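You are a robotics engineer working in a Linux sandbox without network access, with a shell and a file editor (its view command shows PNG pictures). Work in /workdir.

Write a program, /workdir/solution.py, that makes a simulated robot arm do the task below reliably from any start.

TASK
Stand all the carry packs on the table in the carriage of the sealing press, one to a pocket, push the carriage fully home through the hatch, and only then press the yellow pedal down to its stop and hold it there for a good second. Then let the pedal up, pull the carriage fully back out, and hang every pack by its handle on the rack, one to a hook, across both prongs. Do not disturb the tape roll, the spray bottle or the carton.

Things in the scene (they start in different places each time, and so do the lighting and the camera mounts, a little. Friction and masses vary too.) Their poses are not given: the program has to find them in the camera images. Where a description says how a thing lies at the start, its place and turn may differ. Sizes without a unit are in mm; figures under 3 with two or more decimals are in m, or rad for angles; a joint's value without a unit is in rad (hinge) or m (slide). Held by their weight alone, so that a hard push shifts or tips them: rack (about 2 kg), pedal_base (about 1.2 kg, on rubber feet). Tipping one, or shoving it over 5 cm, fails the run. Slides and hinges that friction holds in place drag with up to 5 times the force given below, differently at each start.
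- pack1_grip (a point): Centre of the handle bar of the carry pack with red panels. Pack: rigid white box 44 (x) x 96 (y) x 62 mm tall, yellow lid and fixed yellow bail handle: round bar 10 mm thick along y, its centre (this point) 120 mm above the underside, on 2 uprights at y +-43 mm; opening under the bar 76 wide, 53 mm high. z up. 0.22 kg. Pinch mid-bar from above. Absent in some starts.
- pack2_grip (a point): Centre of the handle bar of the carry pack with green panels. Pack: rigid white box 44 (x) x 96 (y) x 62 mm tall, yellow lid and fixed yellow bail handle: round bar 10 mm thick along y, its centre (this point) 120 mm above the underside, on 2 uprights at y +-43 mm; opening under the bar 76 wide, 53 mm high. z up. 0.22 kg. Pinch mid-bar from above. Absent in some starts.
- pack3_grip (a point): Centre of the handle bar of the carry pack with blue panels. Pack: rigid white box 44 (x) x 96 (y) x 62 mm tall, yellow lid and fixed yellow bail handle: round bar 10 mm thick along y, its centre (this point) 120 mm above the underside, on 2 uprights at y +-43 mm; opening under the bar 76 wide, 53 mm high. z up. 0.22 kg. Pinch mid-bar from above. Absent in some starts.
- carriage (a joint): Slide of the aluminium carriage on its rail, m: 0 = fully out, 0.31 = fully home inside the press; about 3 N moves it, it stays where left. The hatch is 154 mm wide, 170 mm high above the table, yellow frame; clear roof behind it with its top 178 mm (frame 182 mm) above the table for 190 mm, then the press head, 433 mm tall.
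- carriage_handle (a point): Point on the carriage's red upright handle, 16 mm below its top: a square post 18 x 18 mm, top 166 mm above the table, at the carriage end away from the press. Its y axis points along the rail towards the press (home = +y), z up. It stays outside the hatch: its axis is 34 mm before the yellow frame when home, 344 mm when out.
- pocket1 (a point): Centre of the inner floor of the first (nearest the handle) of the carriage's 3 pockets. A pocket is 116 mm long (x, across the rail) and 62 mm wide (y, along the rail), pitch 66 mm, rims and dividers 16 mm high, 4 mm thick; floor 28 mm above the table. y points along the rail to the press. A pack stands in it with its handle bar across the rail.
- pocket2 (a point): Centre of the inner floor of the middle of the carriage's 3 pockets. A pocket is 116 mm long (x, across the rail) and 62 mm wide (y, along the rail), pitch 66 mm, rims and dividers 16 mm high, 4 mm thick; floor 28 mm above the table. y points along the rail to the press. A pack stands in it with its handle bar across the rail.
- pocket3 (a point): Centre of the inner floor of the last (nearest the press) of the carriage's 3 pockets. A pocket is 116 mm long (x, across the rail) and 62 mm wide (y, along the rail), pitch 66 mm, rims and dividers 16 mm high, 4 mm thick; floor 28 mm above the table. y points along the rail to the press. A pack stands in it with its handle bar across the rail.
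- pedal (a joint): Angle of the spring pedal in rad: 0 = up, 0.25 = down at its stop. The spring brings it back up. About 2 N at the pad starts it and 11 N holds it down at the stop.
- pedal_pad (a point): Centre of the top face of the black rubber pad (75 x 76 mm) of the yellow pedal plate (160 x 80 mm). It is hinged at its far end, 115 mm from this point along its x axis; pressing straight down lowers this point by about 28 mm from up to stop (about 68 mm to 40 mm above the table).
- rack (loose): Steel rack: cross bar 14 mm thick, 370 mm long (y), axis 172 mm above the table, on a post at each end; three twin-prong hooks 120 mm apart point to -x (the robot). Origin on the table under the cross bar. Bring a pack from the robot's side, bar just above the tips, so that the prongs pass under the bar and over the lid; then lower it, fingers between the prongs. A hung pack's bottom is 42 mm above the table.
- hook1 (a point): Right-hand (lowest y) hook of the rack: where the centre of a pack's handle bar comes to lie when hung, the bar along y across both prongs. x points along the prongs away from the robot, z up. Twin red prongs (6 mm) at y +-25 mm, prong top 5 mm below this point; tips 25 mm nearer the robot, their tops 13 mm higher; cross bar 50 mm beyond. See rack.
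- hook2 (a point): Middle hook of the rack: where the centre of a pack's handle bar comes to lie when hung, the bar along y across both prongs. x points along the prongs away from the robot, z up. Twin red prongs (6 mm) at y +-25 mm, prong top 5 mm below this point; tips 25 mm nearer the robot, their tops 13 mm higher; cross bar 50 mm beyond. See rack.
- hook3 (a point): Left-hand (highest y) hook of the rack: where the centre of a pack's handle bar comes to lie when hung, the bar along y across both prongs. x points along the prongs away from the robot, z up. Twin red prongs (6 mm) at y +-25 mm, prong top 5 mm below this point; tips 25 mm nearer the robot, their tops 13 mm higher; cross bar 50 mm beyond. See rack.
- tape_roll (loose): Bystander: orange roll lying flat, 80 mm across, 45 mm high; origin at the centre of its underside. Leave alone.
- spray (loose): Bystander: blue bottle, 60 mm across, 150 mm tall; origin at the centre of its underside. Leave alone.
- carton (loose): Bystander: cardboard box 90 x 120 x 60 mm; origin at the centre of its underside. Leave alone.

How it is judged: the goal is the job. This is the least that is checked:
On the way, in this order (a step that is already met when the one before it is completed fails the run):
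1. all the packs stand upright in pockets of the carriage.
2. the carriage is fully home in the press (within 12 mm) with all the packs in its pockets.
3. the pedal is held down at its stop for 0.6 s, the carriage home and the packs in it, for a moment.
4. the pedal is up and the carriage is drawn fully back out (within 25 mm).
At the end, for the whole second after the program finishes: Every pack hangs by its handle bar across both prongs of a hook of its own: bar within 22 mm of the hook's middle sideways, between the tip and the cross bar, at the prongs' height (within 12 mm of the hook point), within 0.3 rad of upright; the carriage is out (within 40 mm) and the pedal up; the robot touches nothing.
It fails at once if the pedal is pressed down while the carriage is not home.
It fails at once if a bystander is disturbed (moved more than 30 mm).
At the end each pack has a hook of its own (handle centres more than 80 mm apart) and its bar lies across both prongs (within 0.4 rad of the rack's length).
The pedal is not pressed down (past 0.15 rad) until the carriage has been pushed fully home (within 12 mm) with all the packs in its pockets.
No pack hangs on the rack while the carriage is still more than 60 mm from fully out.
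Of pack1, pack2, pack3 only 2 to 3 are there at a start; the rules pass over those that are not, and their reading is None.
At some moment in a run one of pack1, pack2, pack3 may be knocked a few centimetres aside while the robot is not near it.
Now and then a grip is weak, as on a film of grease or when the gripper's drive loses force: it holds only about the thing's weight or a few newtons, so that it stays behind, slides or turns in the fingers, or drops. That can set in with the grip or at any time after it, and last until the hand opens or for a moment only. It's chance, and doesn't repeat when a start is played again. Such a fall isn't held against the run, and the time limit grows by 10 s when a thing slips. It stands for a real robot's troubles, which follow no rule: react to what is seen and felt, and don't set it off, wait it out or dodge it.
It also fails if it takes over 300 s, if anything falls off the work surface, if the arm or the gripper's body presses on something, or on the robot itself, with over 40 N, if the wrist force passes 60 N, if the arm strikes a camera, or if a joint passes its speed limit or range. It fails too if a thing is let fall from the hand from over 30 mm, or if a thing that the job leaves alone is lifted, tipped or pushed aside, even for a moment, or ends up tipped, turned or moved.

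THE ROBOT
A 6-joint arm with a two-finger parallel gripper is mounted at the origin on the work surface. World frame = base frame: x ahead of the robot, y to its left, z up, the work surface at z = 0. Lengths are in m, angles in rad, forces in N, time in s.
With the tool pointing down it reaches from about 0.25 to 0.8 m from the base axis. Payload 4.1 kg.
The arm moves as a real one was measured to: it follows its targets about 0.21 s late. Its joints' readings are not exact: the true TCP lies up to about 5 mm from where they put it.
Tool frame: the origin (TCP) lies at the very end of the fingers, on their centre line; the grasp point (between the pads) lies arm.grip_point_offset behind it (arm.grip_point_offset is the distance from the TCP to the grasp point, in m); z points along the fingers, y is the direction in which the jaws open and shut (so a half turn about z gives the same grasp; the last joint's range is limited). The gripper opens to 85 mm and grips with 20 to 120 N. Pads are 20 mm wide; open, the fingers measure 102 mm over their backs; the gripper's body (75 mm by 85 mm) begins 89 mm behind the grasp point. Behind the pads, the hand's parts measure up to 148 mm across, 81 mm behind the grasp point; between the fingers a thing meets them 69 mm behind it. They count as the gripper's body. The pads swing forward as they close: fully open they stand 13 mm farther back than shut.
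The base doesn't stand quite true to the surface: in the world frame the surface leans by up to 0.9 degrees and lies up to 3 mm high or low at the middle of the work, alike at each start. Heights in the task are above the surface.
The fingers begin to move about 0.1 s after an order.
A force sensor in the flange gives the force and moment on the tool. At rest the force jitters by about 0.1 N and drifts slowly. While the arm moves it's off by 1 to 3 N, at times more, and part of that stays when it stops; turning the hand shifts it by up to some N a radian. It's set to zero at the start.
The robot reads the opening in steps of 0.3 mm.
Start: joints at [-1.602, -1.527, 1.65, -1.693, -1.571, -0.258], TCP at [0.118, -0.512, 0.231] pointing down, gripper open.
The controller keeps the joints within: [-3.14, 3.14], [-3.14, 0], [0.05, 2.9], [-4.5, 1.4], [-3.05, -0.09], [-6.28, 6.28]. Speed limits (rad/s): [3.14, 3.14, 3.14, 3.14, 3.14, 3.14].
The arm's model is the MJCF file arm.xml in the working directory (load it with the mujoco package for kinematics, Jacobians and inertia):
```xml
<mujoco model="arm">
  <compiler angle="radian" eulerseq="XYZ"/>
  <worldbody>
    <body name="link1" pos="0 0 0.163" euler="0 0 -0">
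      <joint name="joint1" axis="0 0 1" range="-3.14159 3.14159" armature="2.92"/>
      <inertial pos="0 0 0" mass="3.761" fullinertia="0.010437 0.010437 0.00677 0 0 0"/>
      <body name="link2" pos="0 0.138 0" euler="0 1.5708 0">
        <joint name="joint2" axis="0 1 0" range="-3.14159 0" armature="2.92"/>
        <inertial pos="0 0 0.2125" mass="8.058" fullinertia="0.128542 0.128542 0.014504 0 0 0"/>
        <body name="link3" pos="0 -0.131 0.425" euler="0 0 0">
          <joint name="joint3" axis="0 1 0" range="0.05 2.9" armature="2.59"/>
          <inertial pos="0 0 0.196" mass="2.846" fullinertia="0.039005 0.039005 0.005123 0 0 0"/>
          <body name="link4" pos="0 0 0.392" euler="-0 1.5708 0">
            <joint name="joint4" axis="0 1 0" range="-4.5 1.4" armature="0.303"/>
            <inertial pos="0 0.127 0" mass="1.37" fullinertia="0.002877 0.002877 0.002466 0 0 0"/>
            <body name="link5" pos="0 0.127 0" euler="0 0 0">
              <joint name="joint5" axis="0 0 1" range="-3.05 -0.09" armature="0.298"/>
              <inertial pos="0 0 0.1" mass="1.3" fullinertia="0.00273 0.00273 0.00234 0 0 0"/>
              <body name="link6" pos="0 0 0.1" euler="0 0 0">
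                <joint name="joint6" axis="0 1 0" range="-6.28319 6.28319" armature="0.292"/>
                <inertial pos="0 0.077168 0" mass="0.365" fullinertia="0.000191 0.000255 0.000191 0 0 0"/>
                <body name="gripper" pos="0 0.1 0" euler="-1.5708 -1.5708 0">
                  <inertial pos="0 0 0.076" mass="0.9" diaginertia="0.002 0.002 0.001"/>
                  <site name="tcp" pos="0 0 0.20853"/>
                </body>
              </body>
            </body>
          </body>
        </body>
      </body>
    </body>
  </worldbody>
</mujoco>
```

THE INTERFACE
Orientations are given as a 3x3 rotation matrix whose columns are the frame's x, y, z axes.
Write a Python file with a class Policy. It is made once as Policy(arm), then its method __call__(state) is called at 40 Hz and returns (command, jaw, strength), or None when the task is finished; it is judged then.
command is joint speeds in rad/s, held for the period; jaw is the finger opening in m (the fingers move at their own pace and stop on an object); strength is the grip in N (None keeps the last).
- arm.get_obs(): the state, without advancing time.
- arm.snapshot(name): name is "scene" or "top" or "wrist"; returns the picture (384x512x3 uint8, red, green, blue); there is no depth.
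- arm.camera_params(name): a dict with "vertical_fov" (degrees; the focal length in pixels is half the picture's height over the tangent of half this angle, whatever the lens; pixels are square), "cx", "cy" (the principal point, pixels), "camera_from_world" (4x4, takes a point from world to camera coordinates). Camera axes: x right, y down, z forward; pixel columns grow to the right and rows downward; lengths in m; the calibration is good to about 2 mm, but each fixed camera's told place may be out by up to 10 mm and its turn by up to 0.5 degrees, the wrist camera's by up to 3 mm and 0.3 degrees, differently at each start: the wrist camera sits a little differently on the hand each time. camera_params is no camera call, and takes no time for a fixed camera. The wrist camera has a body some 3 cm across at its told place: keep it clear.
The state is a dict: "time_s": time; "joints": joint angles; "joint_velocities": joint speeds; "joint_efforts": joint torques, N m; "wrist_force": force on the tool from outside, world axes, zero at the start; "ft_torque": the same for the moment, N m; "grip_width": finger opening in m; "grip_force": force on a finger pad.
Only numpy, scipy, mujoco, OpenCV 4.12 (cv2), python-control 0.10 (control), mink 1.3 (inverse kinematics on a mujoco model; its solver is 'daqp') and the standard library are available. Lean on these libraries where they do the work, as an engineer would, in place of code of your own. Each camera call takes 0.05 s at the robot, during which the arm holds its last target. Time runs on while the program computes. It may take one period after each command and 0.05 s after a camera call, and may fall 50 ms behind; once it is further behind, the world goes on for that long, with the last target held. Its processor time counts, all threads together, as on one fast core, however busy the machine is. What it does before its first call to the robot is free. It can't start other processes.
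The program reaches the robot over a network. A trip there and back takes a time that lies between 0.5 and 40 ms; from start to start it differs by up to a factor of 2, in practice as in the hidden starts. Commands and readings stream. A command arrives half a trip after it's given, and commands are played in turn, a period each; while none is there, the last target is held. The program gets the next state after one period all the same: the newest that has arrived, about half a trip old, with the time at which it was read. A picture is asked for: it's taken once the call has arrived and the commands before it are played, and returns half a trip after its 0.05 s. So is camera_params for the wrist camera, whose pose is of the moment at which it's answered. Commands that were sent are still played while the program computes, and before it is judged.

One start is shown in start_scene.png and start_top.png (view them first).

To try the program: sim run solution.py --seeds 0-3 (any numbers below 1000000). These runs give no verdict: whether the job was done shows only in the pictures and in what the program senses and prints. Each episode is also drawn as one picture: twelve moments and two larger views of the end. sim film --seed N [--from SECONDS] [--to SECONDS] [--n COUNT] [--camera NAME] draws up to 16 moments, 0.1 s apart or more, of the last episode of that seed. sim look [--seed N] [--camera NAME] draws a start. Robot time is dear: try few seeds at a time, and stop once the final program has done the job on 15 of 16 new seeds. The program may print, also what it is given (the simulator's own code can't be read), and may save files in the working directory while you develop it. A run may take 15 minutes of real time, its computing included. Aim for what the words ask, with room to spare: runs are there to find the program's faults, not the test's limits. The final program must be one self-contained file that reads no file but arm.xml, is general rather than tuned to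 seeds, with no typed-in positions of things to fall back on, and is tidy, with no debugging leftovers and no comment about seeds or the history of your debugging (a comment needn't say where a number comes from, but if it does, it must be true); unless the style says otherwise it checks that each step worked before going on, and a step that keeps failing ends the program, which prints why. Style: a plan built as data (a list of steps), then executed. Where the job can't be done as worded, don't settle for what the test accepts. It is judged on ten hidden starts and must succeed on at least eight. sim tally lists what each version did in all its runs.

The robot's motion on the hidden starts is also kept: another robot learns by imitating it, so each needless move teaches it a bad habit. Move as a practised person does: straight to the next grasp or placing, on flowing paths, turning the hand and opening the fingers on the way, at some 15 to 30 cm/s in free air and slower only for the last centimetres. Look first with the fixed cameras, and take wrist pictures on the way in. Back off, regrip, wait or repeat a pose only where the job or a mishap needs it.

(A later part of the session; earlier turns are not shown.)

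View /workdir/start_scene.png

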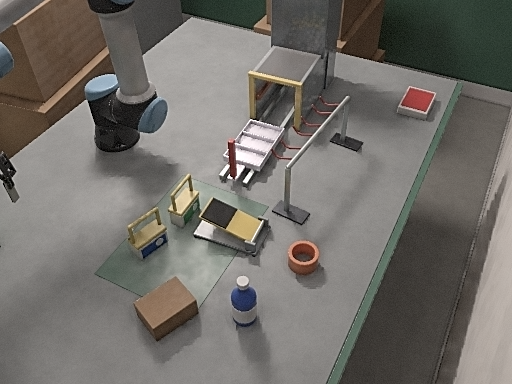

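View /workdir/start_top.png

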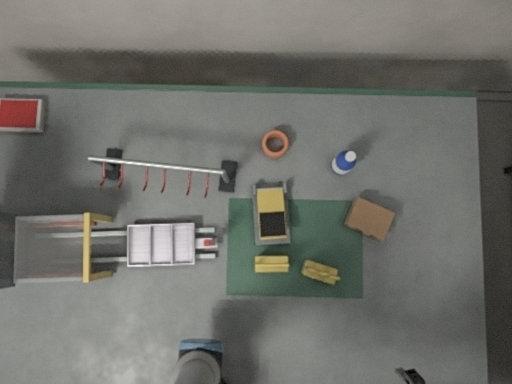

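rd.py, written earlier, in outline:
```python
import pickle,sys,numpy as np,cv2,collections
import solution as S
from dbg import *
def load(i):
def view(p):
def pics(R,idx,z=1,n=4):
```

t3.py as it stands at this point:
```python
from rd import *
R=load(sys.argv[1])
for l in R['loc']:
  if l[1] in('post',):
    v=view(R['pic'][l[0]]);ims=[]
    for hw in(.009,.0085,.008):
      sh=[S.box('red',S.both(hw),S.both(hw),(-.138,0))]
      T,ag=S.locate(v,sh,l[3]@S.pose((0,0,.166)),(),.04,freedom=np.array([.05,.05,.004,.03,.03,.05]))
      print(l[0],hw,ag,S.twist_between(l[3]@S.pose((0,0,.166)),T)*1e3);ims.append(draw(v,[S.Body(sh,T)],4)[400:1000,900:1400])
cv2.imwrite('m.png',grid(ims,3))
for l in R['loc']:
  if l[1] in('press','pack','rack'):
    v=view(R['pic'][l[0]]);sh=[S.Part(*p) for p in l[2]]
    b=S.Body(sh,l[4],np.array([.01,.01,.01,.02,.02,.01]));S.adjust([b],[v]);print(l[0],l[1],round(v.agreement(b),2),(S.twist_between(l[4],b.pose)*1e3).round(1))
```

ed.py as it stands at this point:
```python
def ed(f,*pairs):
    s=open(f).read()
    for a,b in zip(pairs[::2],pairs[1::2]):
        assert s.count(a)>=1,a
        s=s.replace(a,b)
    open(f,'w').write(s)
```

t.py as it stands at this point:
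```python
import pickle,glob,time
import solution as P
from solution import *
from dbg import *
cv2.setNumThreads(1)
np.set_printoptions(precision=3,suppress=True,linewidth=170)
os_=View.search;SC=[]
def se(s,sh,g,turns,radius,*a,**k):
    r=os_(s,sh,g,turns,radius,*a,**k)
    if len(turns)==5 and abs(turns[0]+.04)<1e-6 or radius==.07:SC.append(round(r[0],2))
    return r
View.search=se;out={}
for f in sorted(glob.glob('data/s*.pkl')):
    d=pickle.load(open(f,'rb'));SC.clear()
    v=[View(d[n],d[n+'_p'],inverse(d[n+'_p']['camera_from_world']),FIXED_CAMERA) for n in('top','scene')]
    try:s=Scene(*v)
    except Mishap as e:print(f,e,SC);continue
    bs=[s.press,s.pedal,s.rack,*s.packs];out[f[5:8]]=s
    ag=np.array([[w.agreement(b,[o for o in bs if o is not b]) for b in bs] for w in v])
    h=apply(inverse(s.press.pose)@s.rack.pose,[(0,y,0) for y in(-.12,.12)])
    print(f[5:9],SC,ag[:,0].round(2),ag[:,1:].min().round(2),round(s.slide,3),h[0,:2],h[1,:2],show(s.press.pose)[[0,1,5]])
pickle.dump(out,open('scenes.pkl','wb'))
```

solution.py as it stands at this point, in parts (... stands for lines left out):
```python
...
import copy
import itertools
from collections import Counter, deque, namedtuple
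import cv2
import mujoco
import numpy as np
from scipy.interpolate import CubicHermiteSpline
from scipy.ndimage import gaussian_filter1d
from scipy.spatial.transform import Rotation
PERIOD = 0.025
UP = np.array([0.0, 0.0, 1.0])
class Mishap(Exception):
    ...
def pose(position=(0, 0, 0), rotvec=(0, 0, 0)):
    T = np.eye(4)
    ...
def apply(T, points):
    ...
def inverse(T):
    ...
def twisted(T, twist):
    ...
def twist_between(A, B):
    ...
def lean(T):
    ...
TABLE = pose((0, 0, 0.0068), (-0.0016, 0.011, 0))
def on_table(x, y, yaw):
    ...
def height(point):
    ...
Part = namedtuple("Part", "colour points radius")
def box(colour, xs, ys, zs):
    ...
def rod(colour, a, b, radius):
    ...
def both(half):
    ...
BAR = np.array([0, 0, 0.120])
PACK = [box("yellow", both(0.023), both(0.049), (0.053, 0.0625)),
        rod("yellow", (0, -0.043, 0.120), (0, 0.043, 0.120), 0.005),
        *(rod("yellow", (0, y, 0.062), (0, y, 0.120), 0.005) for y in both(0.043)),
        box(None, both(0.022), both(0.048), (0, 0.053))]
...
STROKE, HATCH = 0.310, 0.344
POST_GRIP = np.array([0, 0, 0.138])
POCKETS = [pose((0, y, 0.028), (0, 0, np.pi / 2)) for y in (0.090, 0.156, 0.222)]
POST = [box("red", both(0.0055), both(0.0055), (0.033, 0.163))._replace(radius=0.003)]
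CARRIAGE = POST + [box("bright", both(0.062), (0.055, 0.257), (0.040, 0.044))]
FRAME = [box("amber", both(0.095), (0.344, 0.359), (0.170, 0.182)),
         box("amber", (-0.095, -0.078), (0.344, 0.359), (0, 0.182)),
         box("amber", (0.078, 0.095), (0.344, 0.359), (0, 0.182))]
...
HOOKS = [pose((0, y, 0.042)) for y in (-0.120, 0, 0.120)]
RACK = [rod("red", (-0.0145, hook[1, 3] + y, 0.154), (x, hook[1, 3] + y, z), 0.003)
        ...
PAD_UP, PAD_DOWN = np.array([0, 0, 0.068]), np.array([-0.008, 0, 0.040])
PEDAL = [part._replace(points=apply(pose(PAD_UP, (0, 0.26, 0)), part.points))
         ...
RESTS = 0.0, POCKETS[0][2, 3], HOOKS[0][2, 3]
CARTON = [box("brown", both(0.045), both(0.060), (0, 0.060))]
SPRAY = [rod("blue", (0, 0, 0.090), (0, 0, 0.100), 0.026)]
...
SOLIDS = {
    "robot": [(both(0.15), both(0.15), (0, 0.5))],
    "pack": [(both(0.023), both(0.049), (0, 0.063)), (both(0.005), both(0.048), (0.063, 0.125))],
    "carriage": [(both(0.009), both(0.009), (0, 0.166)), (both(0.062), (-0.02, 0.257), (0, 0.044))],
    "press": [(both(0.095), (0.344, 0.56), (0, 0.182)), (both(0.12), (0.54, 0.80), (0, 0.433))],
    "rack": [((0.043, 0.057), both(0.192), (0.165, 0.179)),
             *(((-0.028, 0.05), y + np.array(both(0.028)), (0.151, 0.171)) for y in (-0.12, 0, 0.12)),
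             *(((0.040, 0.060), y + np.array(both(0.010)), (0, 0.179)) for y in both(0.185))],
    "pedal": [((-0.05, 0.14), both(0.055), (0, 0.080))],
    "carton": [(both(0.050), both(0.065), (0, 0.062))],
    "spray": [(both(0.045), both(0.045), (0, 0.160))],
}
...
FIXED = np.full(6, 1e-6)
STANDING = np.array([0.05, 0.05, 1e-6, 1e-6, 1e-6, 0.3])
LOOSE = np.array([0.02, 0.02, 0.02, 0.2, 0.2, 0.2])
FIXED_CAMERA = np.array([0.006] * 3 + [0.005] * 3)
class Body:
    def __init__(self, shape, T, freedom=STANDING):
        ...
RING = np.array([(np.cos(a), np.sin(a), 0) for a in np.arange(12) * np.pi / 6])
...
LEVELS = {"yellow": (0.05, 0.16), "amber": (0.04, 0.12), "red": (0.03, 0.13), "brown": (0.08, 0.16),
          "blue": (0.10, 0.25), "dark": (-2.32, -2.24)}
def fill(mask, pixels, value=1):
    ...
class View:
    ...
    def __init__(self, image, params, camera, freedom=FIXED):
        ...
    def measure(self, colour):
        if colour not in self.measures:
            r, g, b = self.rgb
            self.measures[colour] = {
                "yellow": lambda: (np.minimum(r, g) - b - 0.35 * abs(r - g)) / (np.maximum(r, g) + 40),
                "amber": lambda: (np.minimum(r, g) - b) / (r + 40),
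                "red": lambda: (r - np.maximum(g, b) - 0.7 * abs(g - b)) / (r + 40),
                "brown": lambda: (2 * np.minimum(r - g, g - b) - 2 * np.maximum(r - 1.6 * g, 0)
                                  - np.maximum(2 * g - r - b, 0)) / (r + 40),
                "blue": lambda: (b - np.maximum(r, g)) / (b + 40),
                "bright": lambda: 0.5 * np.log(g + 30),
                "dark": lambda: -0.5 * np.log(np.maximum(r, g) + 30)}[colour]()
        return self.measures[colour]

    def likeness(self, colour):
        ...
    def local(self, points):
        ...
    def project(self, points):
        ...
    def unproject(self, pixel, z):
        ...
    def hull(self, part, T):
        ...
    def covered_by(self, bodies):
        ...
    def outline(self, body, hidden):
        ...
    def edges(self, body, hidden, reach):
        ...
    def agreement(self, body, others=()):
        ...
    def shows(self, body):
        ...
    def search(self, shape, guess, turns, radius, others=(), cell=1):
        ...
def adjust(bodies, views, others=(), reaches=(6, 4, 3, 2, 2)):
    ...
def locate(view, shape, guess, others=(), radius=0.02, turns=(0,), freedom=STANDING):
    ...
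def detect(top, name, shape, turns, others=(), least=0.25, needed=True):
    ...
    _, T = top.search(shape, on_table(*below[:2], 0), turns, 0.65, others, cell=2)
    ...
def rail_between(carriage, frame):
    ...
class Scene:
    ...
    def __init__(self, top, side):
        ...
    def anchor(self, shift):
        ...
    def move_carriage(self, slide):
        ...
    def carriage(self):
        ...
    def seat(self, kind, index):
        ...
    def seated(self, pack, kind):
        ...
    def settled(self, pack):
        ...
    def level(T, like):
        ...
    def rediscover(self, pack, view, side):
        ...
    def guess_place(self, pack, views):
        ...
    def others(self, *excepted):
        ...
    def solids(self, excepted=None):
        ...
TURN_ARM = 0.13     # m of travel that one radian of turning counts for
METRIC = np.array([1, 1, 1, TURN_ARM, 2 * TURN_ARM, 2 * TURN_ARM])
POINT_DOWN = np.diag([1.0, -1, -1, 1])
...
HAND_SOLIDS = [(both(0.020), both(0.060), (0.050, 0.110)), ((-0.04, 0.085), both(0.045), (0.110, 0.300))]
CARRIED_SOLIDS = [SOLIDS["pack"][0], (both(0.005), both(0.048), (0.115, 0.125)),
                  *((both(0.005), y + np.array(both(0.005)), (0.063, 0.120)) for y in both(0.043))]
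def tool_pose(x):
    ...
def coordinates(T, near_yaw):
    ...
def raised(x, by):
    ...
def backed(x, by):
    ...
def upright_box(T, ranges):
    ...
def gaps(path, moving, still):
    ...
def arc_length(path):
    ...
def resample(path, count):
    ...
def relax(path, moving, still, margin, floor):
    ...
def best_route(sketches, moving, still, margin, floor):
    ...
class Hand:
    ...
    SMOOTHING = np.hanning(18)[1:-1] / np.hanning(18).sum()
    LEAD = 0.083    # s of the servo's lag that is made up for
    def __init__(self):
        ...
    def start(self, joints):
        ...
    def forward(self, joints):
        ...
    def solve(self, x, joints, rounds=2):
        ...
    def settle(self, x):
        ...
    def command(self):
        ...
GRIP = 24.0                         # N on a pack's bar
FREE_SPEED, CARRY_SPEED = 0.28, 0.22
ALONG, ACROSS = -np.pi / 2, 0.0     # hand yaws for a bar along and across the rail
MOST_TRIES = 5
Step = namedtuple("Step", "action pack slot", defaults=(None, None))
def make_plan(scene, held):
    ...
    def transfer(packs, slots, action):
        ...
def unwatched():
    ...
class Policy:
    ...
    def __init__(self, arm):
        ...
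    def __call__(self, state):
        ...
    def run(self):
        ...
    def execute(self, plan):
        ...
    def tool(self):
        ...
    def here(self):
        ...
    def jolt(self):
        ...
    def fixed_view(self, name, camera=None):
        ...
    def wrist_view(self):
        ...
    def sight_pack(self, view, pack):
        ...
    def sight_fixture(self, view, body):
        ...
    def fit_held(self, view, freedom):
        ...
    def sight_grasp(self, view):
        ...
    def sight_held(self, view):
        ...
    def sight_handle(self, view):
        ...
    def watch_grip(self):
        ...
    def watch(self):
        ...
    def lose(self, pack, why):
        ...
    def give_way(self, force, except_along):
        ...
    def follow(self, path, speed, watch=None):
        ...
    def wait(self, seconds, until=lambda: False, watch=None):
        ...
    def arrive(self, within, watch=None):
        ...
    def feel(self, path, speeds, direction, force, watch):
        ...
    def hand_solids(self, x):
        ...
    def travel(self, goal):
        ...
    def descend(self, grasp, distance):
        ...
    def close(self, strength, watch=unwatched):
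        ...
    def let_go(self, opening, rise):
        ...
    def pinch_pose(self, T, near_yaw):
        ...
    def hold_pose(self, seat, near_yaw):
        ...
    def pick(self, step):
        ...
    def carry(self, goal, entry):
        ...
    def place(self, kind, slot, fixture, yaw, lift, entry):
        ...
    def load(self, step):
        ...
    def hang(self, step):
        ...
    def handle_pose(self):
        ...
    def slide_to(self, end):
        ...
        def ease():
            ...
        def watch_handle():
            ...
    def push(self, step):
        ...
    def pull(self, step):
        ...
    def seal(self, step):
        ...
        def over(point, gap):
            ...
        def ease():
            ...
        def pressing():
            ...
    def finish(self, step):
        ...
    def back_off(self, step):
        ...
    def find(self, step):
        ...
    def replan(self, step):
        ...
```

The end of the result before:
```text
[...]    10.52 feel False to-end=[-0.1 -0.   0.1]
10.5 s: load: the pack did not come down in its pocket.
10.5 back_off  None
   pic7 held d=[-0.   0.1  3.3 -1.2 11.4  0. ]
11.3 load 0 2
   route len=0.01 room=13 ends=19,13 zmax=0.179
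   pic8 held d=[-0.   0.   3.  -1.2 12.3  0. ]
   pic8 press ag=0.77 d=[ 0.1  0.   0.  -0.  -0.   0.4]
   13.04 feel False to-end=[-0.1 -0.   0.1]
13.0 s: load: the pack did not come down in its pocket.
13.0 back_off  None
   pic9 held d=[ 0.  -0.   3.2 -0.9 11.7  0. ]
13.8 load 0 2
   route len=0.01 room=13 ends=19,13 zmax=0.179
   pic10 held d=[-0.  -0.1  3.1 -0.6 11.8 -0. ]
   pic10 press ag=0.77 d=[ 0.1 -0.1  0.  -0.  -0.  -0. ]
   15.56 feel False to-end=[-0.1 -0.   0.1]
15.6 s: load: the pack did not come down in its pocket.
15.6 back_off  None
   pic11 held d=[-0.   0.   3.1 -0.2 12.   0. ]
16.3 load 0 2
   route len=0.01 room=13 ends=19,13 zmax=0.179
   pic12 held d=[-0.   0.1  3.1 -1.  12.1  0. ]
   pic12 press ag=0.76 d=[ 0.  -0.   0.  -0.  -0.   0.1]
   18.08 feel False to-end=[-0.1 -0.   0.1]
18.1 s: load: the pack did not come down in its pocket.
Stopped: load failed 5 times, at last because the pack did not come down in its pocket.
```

```bash
cd /workdir; python rd.py 20489 p [3,4,5,6]; python rd.py 20489 3.6 8 8
```

View /workdir/m.png

```text
3.600 [ 421.6 -103.8  103.8] [ 421.7 -103.8  103.6] [ 0.2  0.3 -0.2] [-0.   -0.02  0.  ] 17.3 0.0
3.858 [ 421.7 -103.8  103.8] [ 421.7 -103.8  103.6] [-0.7  0.8  3.3] [ 0.11  0.25 -0.03] 7.8 26.1
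4.058 [ 421.7 -103.8  103.8] [ 421.7 -103.8  130.5] [-0.1  0.6  1.3] [ 0.05  0.11 -0.02] 7.8 25.9
4.258 [ 421.4 -103.6  111.7] [417.1 -95.9 159.6] [ 0.1 -0.5 -2.8] [ 0.01 -0.02  0.  ] 7.8 25.6
4.458 [ 421.  -102.4  140.4] [397.2 -60.7 165. ] [ 0.3 -0.8 -1. ] [-0.13 -0.08 -0.  ] 7.8 25.6
4.658 [410.2 -83.5 159.5] [378.  -24.9 169.4] [ 1.2 -1.  -1.6] [-0.1  -0.05  0.01] 7.8 25.6
4.858 [391.5 -49.7 166.1] [360.4  12.  171.9] [ 0.9  0.6 -1.6] [-0.03 -0.    0.01] 7.8 25.6
5.058 [373.  -13.6 170.1] [345.8  49.9 173.5] [-0.1  0.6 -1.6] [-0.01  0.    0.01] 7.8 25.6
5.258 [356.3  23.5 172.3] [339.8  89.3 174.6] [ 0.9  1.6 -2.9] [-0.02  0.    0.02] 7.8 25.6
5.458 [344.5  61.8 173.7] [346.3 128.1 175.5] [ 1.   1.3 -1.7] [-0.01  0.05  0.03] 7.8 25.6
5.658 [342.6 100.8 174.8] [358.4 165.6 175.9] [ 1.4  1.9 -1.7] [0.   0.04 0.05] 7.8 25.6
5.858 [350.5 138.9 175.6] [372.4 202.4 175.5] [ 1.5  2.2 -1.5] [0.02 0.01 0.04] 7.8 25.6
6.058 [362.9 176.2 175.8] [387.1 239.  172.9] [ 1.8  2.5 -1. ] [ 0.   -0.01  0.06] 7.8 25.6
6.258 [377.  213.  174.8] [401.4 273.7 165.3] [ 1.5  4.2 -1. ] [ 0.01 -0.01  0.07] 7.8 25.6
6.517 [394.4 256.6 169.2] [409.9 277.8 167.7] [ 1.   4.  -1.6] [ 0.07 -0.02  0.07] 7.8 25.6
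6.717 [404.5 276.3 165.5] [409.9 277.8 156.8] [ 0.8  4.5 -1.7] [ 0.18 -0.05  0.07] 7.8 25.6
6.917 [409.4 278.  163.3] [409.9 277.8 144.8] [ 0.8  4.9 -1.4] [ 0.02 -0.04  0.08] 7.8 25.6
7.117 [409.8 277.8 153. ] [409.9 277.8 139.8] [ 0.5  5.3 -1.1] [ 0.02 -0.03  0.08] 7.8 25.6
7.317 [409.8 277.8 143.4] [409.9 277.8 136.2] [ 0.9  4.4 -1.3] [ 0.03 -0.03  0.07] 7.8 25.6
7.517 [409.8 277.8 138.7] [409.9 277.8 132.6] [ 0.8  4.7 -1.1] [ 0.03 -0.03  0.08] 7.8 25.6
7.717 [409.8 277.8 135. ] [409.9 277.8 131.7] [ 1.3  4.7 -1.1] [ 0.03 -0.03  0.08] 7.8 25.6
7.917 [409.8 277.8 132.2] [409.9 277.8 131.7] [ 1.   4.5 -1.4] [ 0.02 -0.03  0.09] 7.8 25.6
```

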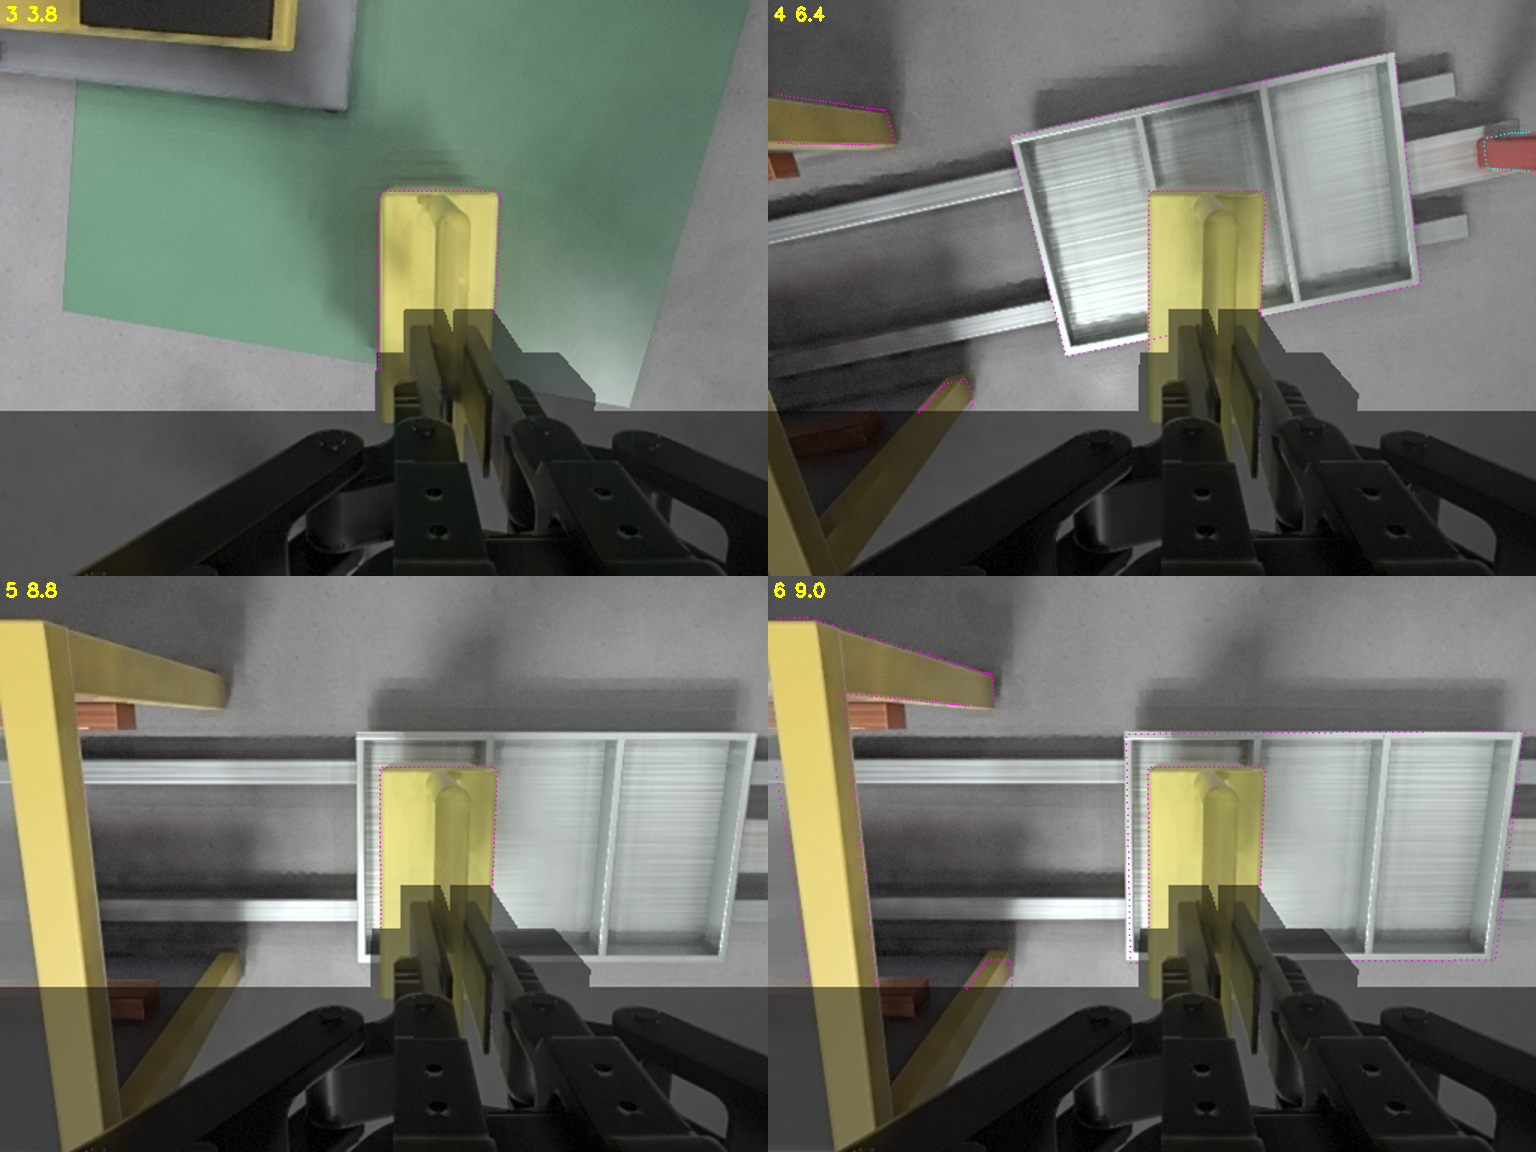

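```bash
cd /workdir; cat > t3.py <<'E'
from rd import *
for i in sys.argv[1:]:
 R=load(i);o=[]
 for l in R['loc']:
  if l[1] in('held',):
    v=view(R['pic'][l[0]]);sh=[S.Part(*p) for p in l[2]]
    b=S.Body(sh,l[4],np.array([.01,.01,.02,1e-6,1e-6,.01]));S.adjust([b],[v]);o.append(round((S.inverse(v.pose@S.inverse(M))@b.pose)[2,3]*1e3,1) if 0 else round(v.local(b.pose[:3,3])[2]*1e3,1))
 print(np.array(o))
E
python t3.py 20489 19276 18187
python - <<'E'
from ed import ed
ed('part1.py',"abs(r - g)) / (np.maximum(r, g) + 40)","abs(r - g)) / light","- b) / (r + 40)","- b) / light","abs(g - b)) / (r + 40)","abs(g - b)) / light",
"            r, g, b = self.rgb\n","            r, g, b = self.rgb\n            light = cv2.blur(cv2.dilate(r, np.ones((5, 5))), (15, 15)) + 40\n")
E
cat part1.py part2.py part3.py > solution.py;python t3.py 20489 19276 18187; python t.py | cut -c1-84 | paste - - | head -30
```

```text
[294.  302.6 303.3 303.3 303.1 303.1 303.1 303.1 303.1 303. ]
[302.6 302.  305.8]
[302.6 302.1 303.6]
[300.7 303.2 303.2 302.9 303.  303.  303.3 302.9 303.  303.2]
[303.1 303.1 307.5]
[303.2 303.  305.5]
s0_1 [0.76, 0.53, 0.91, 0.6, 0.72, 0.88, 0.81, 0.85, 0.7] [0.85 0.93] 0.78 0.011 [ 0	s10_ [0.75, 0.47, 0.88, 0.59, 0.73, 0.87, 0.82, 0.79, 0.78] [0.82 0.81] 0.66 0.02 [0
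s11_ [0.76, 0.72, 0.9, 0.6, 0.75, 0.85, 0.76, 0.81, 0.76] [0.91 0.83] 0.75 0.013 [0.	s12_ [0.82, 0.61, 0.88, 0.65, 0.75, 0.87, 0.73, 0.8, 0.86] [0.91 0.85] 0.76 0.005 [0
s13_ [0.77, 0.43, 0.9, 0.58, 0.55, 0.88, 0.86, 0.86, 0.6] [0.81 0.89] 0.68 0.002 [0.	s14_ [0.78, 0.53, 0.87, 0.6, 0.69, 0.82, 0.76, 0.81, 0.85] [0.83 0.84] 0.69 0.008 [0
s15_ [0.8, 0.53, 0.88, 0.63, 0.76, 0.83, 0.76, 0.76, 0.86] [0.87 0.83] 0.74 0.024 [0	s16_ [0.69, 0.68, 0.84, 0.58, 0.75, 0.87, 0.84, 0.32, 0.8] [0.89 0.85] 0.77 0.02 [ 0
s17_ [0.78, 0.61, 0.9, 0.61, 0.75, 0.87, 0.88, 0.85, 0.79] [0.89 0.85] 0.79 0.024 [0	s18_ [0.78, 0.64, 0.84, 0.59, 0.75, 0.86, 0.81, 0.81, 0.81] [0.9  0.85] 0.76 0.014 [
s19_ [0.77, 0.59, 0.87, 0.61, 0.7, 0.88, 0.81, 0.84, 0.72] [0.93 0.77] 0.73 0.037 [0	s1_1 [0.77, 0.57, 0.91, 0.64, 0.76, 0.84, 0.76, 0.8, 0.79] [0.84 0.76] 0.65 0.031 [0
s20_ [0.82, 0.41, 0.91, 0.54, 0.71, 0.84, 0.84, 0.85, 0.66] [0.85 0.79] 0.75 0.022 [	s21_ [0.77, 0.61, 0.85, 0.55, 0.75, 0.86, 0.86, 0.31, 0.79] [0.95 0.85] 0.79 0.012 [
s22_ [0.79, 0.59, 0.88, 0.6, 0.76, 0.87, 0.85, 0.84, 0.79] [0.87 0.9 ] 0.73 0.024 [ 	s23_ [0.71, 0.61, 0.92, 0.6, 0.7, 0.89, 0.82, 0.81, 0.7] [0.85 0.86] 0.72 0.022 [0.1
s24_ [0.76, 0.64, 0.9, 0.63, 0.73, 0.82, 0.77, 0.3, 0.66] [0.88 0.9 ] 0.75 0.017 [ 0	s25_ [0.54, 0.59, 0.85, 0.28, 0.74, 0.85, 0.85, 0.33, 0.82] [0.95 0.83] 0.81 -0.001 
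s26_ [0.45, 0.64, 0.9, 0.56, 0.76, 0.82, 0.82, 0.85, 0.76] [0.94 0.91] 0.75 0.036 [ 	s27_ [0.77, 0.62, 0.9, 0.53, 0.75, 0.86, 0.82, 0.34, 0.76] [0.93 0.89] 0.77 0.001 [0
s28_ [0.78, 0.51, 0.89, 0.54, 0.72, 0.89, 0.88, 0.33, 0.75] [0.84 0.78] 0.67 0.031 [	s29_ [0.74, 0.62, 0.89, 0.58, 0.7, 0.75, 0.81, 0.27, 0.79] [0.91 0.9 ] 0.8 0.004 [0.
s2_1 [0.72, 0.51, 0.87, 0.64, 0.71, 0.87, 0.89, 0.86, 0.73] [0.86 0.88] 0.7 0.002 [0	s30_ [0.76, 0.66, 0.9, 0.65, 0.73, 0.82, 0.85, 0.29, 0.8] [0.87 0.88] 0.7 0.026 [0.1
s31_ [0.74, 0.59, 0.91, 0.59, 0.54, 0.84, 0.83, 0.31, 0.7] [0.76 0.91] 0.71 0.025 [0	s32_ [0.81, 0.68, 0.89, 0.58, 0.74, 0.89, 0.84, 0.89, 0.78] [0.97 0.83] 0.79 0.031 [
s33_ [0.77, 0.65, 0.91, 0.64, 0.78, 0.89, 0.82, 0.33, 0.7] [0.91 0.92] 0.71 0.022 [0	s34_ [0.67, 0.63, 0.86, 0.41, 0.73, 0.84, 0.74, 0.78, 0.79] [0.95 0.89] 0.74 0.018 [
s35_ [0.58, 0.69, 0.85, 0.54, 0.78, 0.84, 0.84, 0.76, 0.82] [0.95 0.91] 0.68 0.026 [	s36_ [0.68, 0.57, 0.89, 0.6, 0.77, 0.8, 0.78, 0.73, 0.75] [0.95 0.85] 0.76 0.001 [0.
s37_ [0.76, 0.61, 0.9, 0.63, 0.68, 0.85, 0.86, 0.31, 0.81] [0.86 0.79] 0.61 0.011 [ 	s38_ [0.79, 0.71, 0.9, 0.58, 0.77, 0.86, 0.81, 0.31, 0.82] [0.92 0.85] 0.77 0.022 [0
s39_ [0.74, 0.62, 0.87, 0.39, 0.76, 0.83, 0.79, 0.78, 0.8] [0.88 0.89] 0.8 0.036 [0.	s3_1 [0.73, 0.5, 0.85, 0.53, 0.72, 0.81, 0.84, 0.84, 0.73] [0.89 0.87] 0.76 0.003 [0
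s40_ [0.74, 0.56, 0.86, 0.58, 0.62, 0.85, 0.84, 0.87, 0.76] [0.79 0.82] 0.74 0.027 [	s41_ [0.8, 0.61, 0.87, 0.23, 0.73, 0.82, 0.82, 0.31, 0.73] [0.96 0.87] 0.74 0.032 [ 
s42_ [0.76, 0.64, 0.9, 0.63, 0.74, 0.89, 0.89, 0.84, 0.7] [0.97 0.96] 0.71 0.022 [0.	s43_ [0.76, 0.48, 0.87, 0.39, 0.76, 0.82, 0.79, 0.76, 0.79] [0.83 0.86] 0.7 0.002 [ 
s44_ [0.71, 0.46, 0.91, 0.54, 0.73, 0.84, 0.84, 0.32, 0.74] [0.89 0.89] 0.68 0.006 [	s45_ [0.8, 0.6, 0.92, 0.62, 0.74, 0.84, 0.86, 0.32, 0.75] [0.82 0.9 ] 0.75 0.019 [ 0
s46_ [0.74, 0.47, 0.83, 0.66, 0.69, 0.88, 0.88, 0.34, 0.73] [0.88 0.75] 0.69 0.036 [	s47_ [0.73, 0.59, 0.89, 0.56, 0.75, 0.84, 0.81, 0.82, 0.68] [0.93 0.9 ] 0.69 0.036 [
s48_ [0.75, 0.67, 0.9, 0.6, 0.69, 0.89, 0.79, 0.78, 0.73] [0.89 0.92] 0.77 0.026 [0.	s49_ [0.74, 0.63, 0.9, 0.51, 0.72, 0.86, 0.86, 0.84, 0.7] [0.87 0.86] 0.73 0.026 [0.
s4_1 [0.77, 0.58, 0.89, 0.61, 0.73, 0.84, 0.8, 0.79, 0.83] [0.91 0.92] 0.79 0.023 [0	s5_1 [0.82, 0.64, 0.89, 0.61, 0.74, 0.72, 0.78, 0.25, 0.72] [0.86 0.81] 0.73 0.023 [
s6_2 [0.81, 0.5, 0.87, 0.58, 0.74, 0.86, 0.88, 0.34, 0.68] [0.95 0.86] 0.69 0.037 [ 	s7_2 [0.8, 0.62, 0.85, 0.58, 0.73, 0.84, 0.87, 0.85, 0.72] [0.91 0.84] 0.77 0.011 [0
s8_2 [0.76, 0.65, 0.91, 0.57, 0.73, 0.87, 0.84, 0.83, 0.72] [0.9  0.89] 0.74 0.033 [	s9_2 [0.78, 0.59, 0.9, 0.63, 0.73, 0.87, 0.76, 0.82, 0.78] [0.84 0.85] 0.64 0.027 [0
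```

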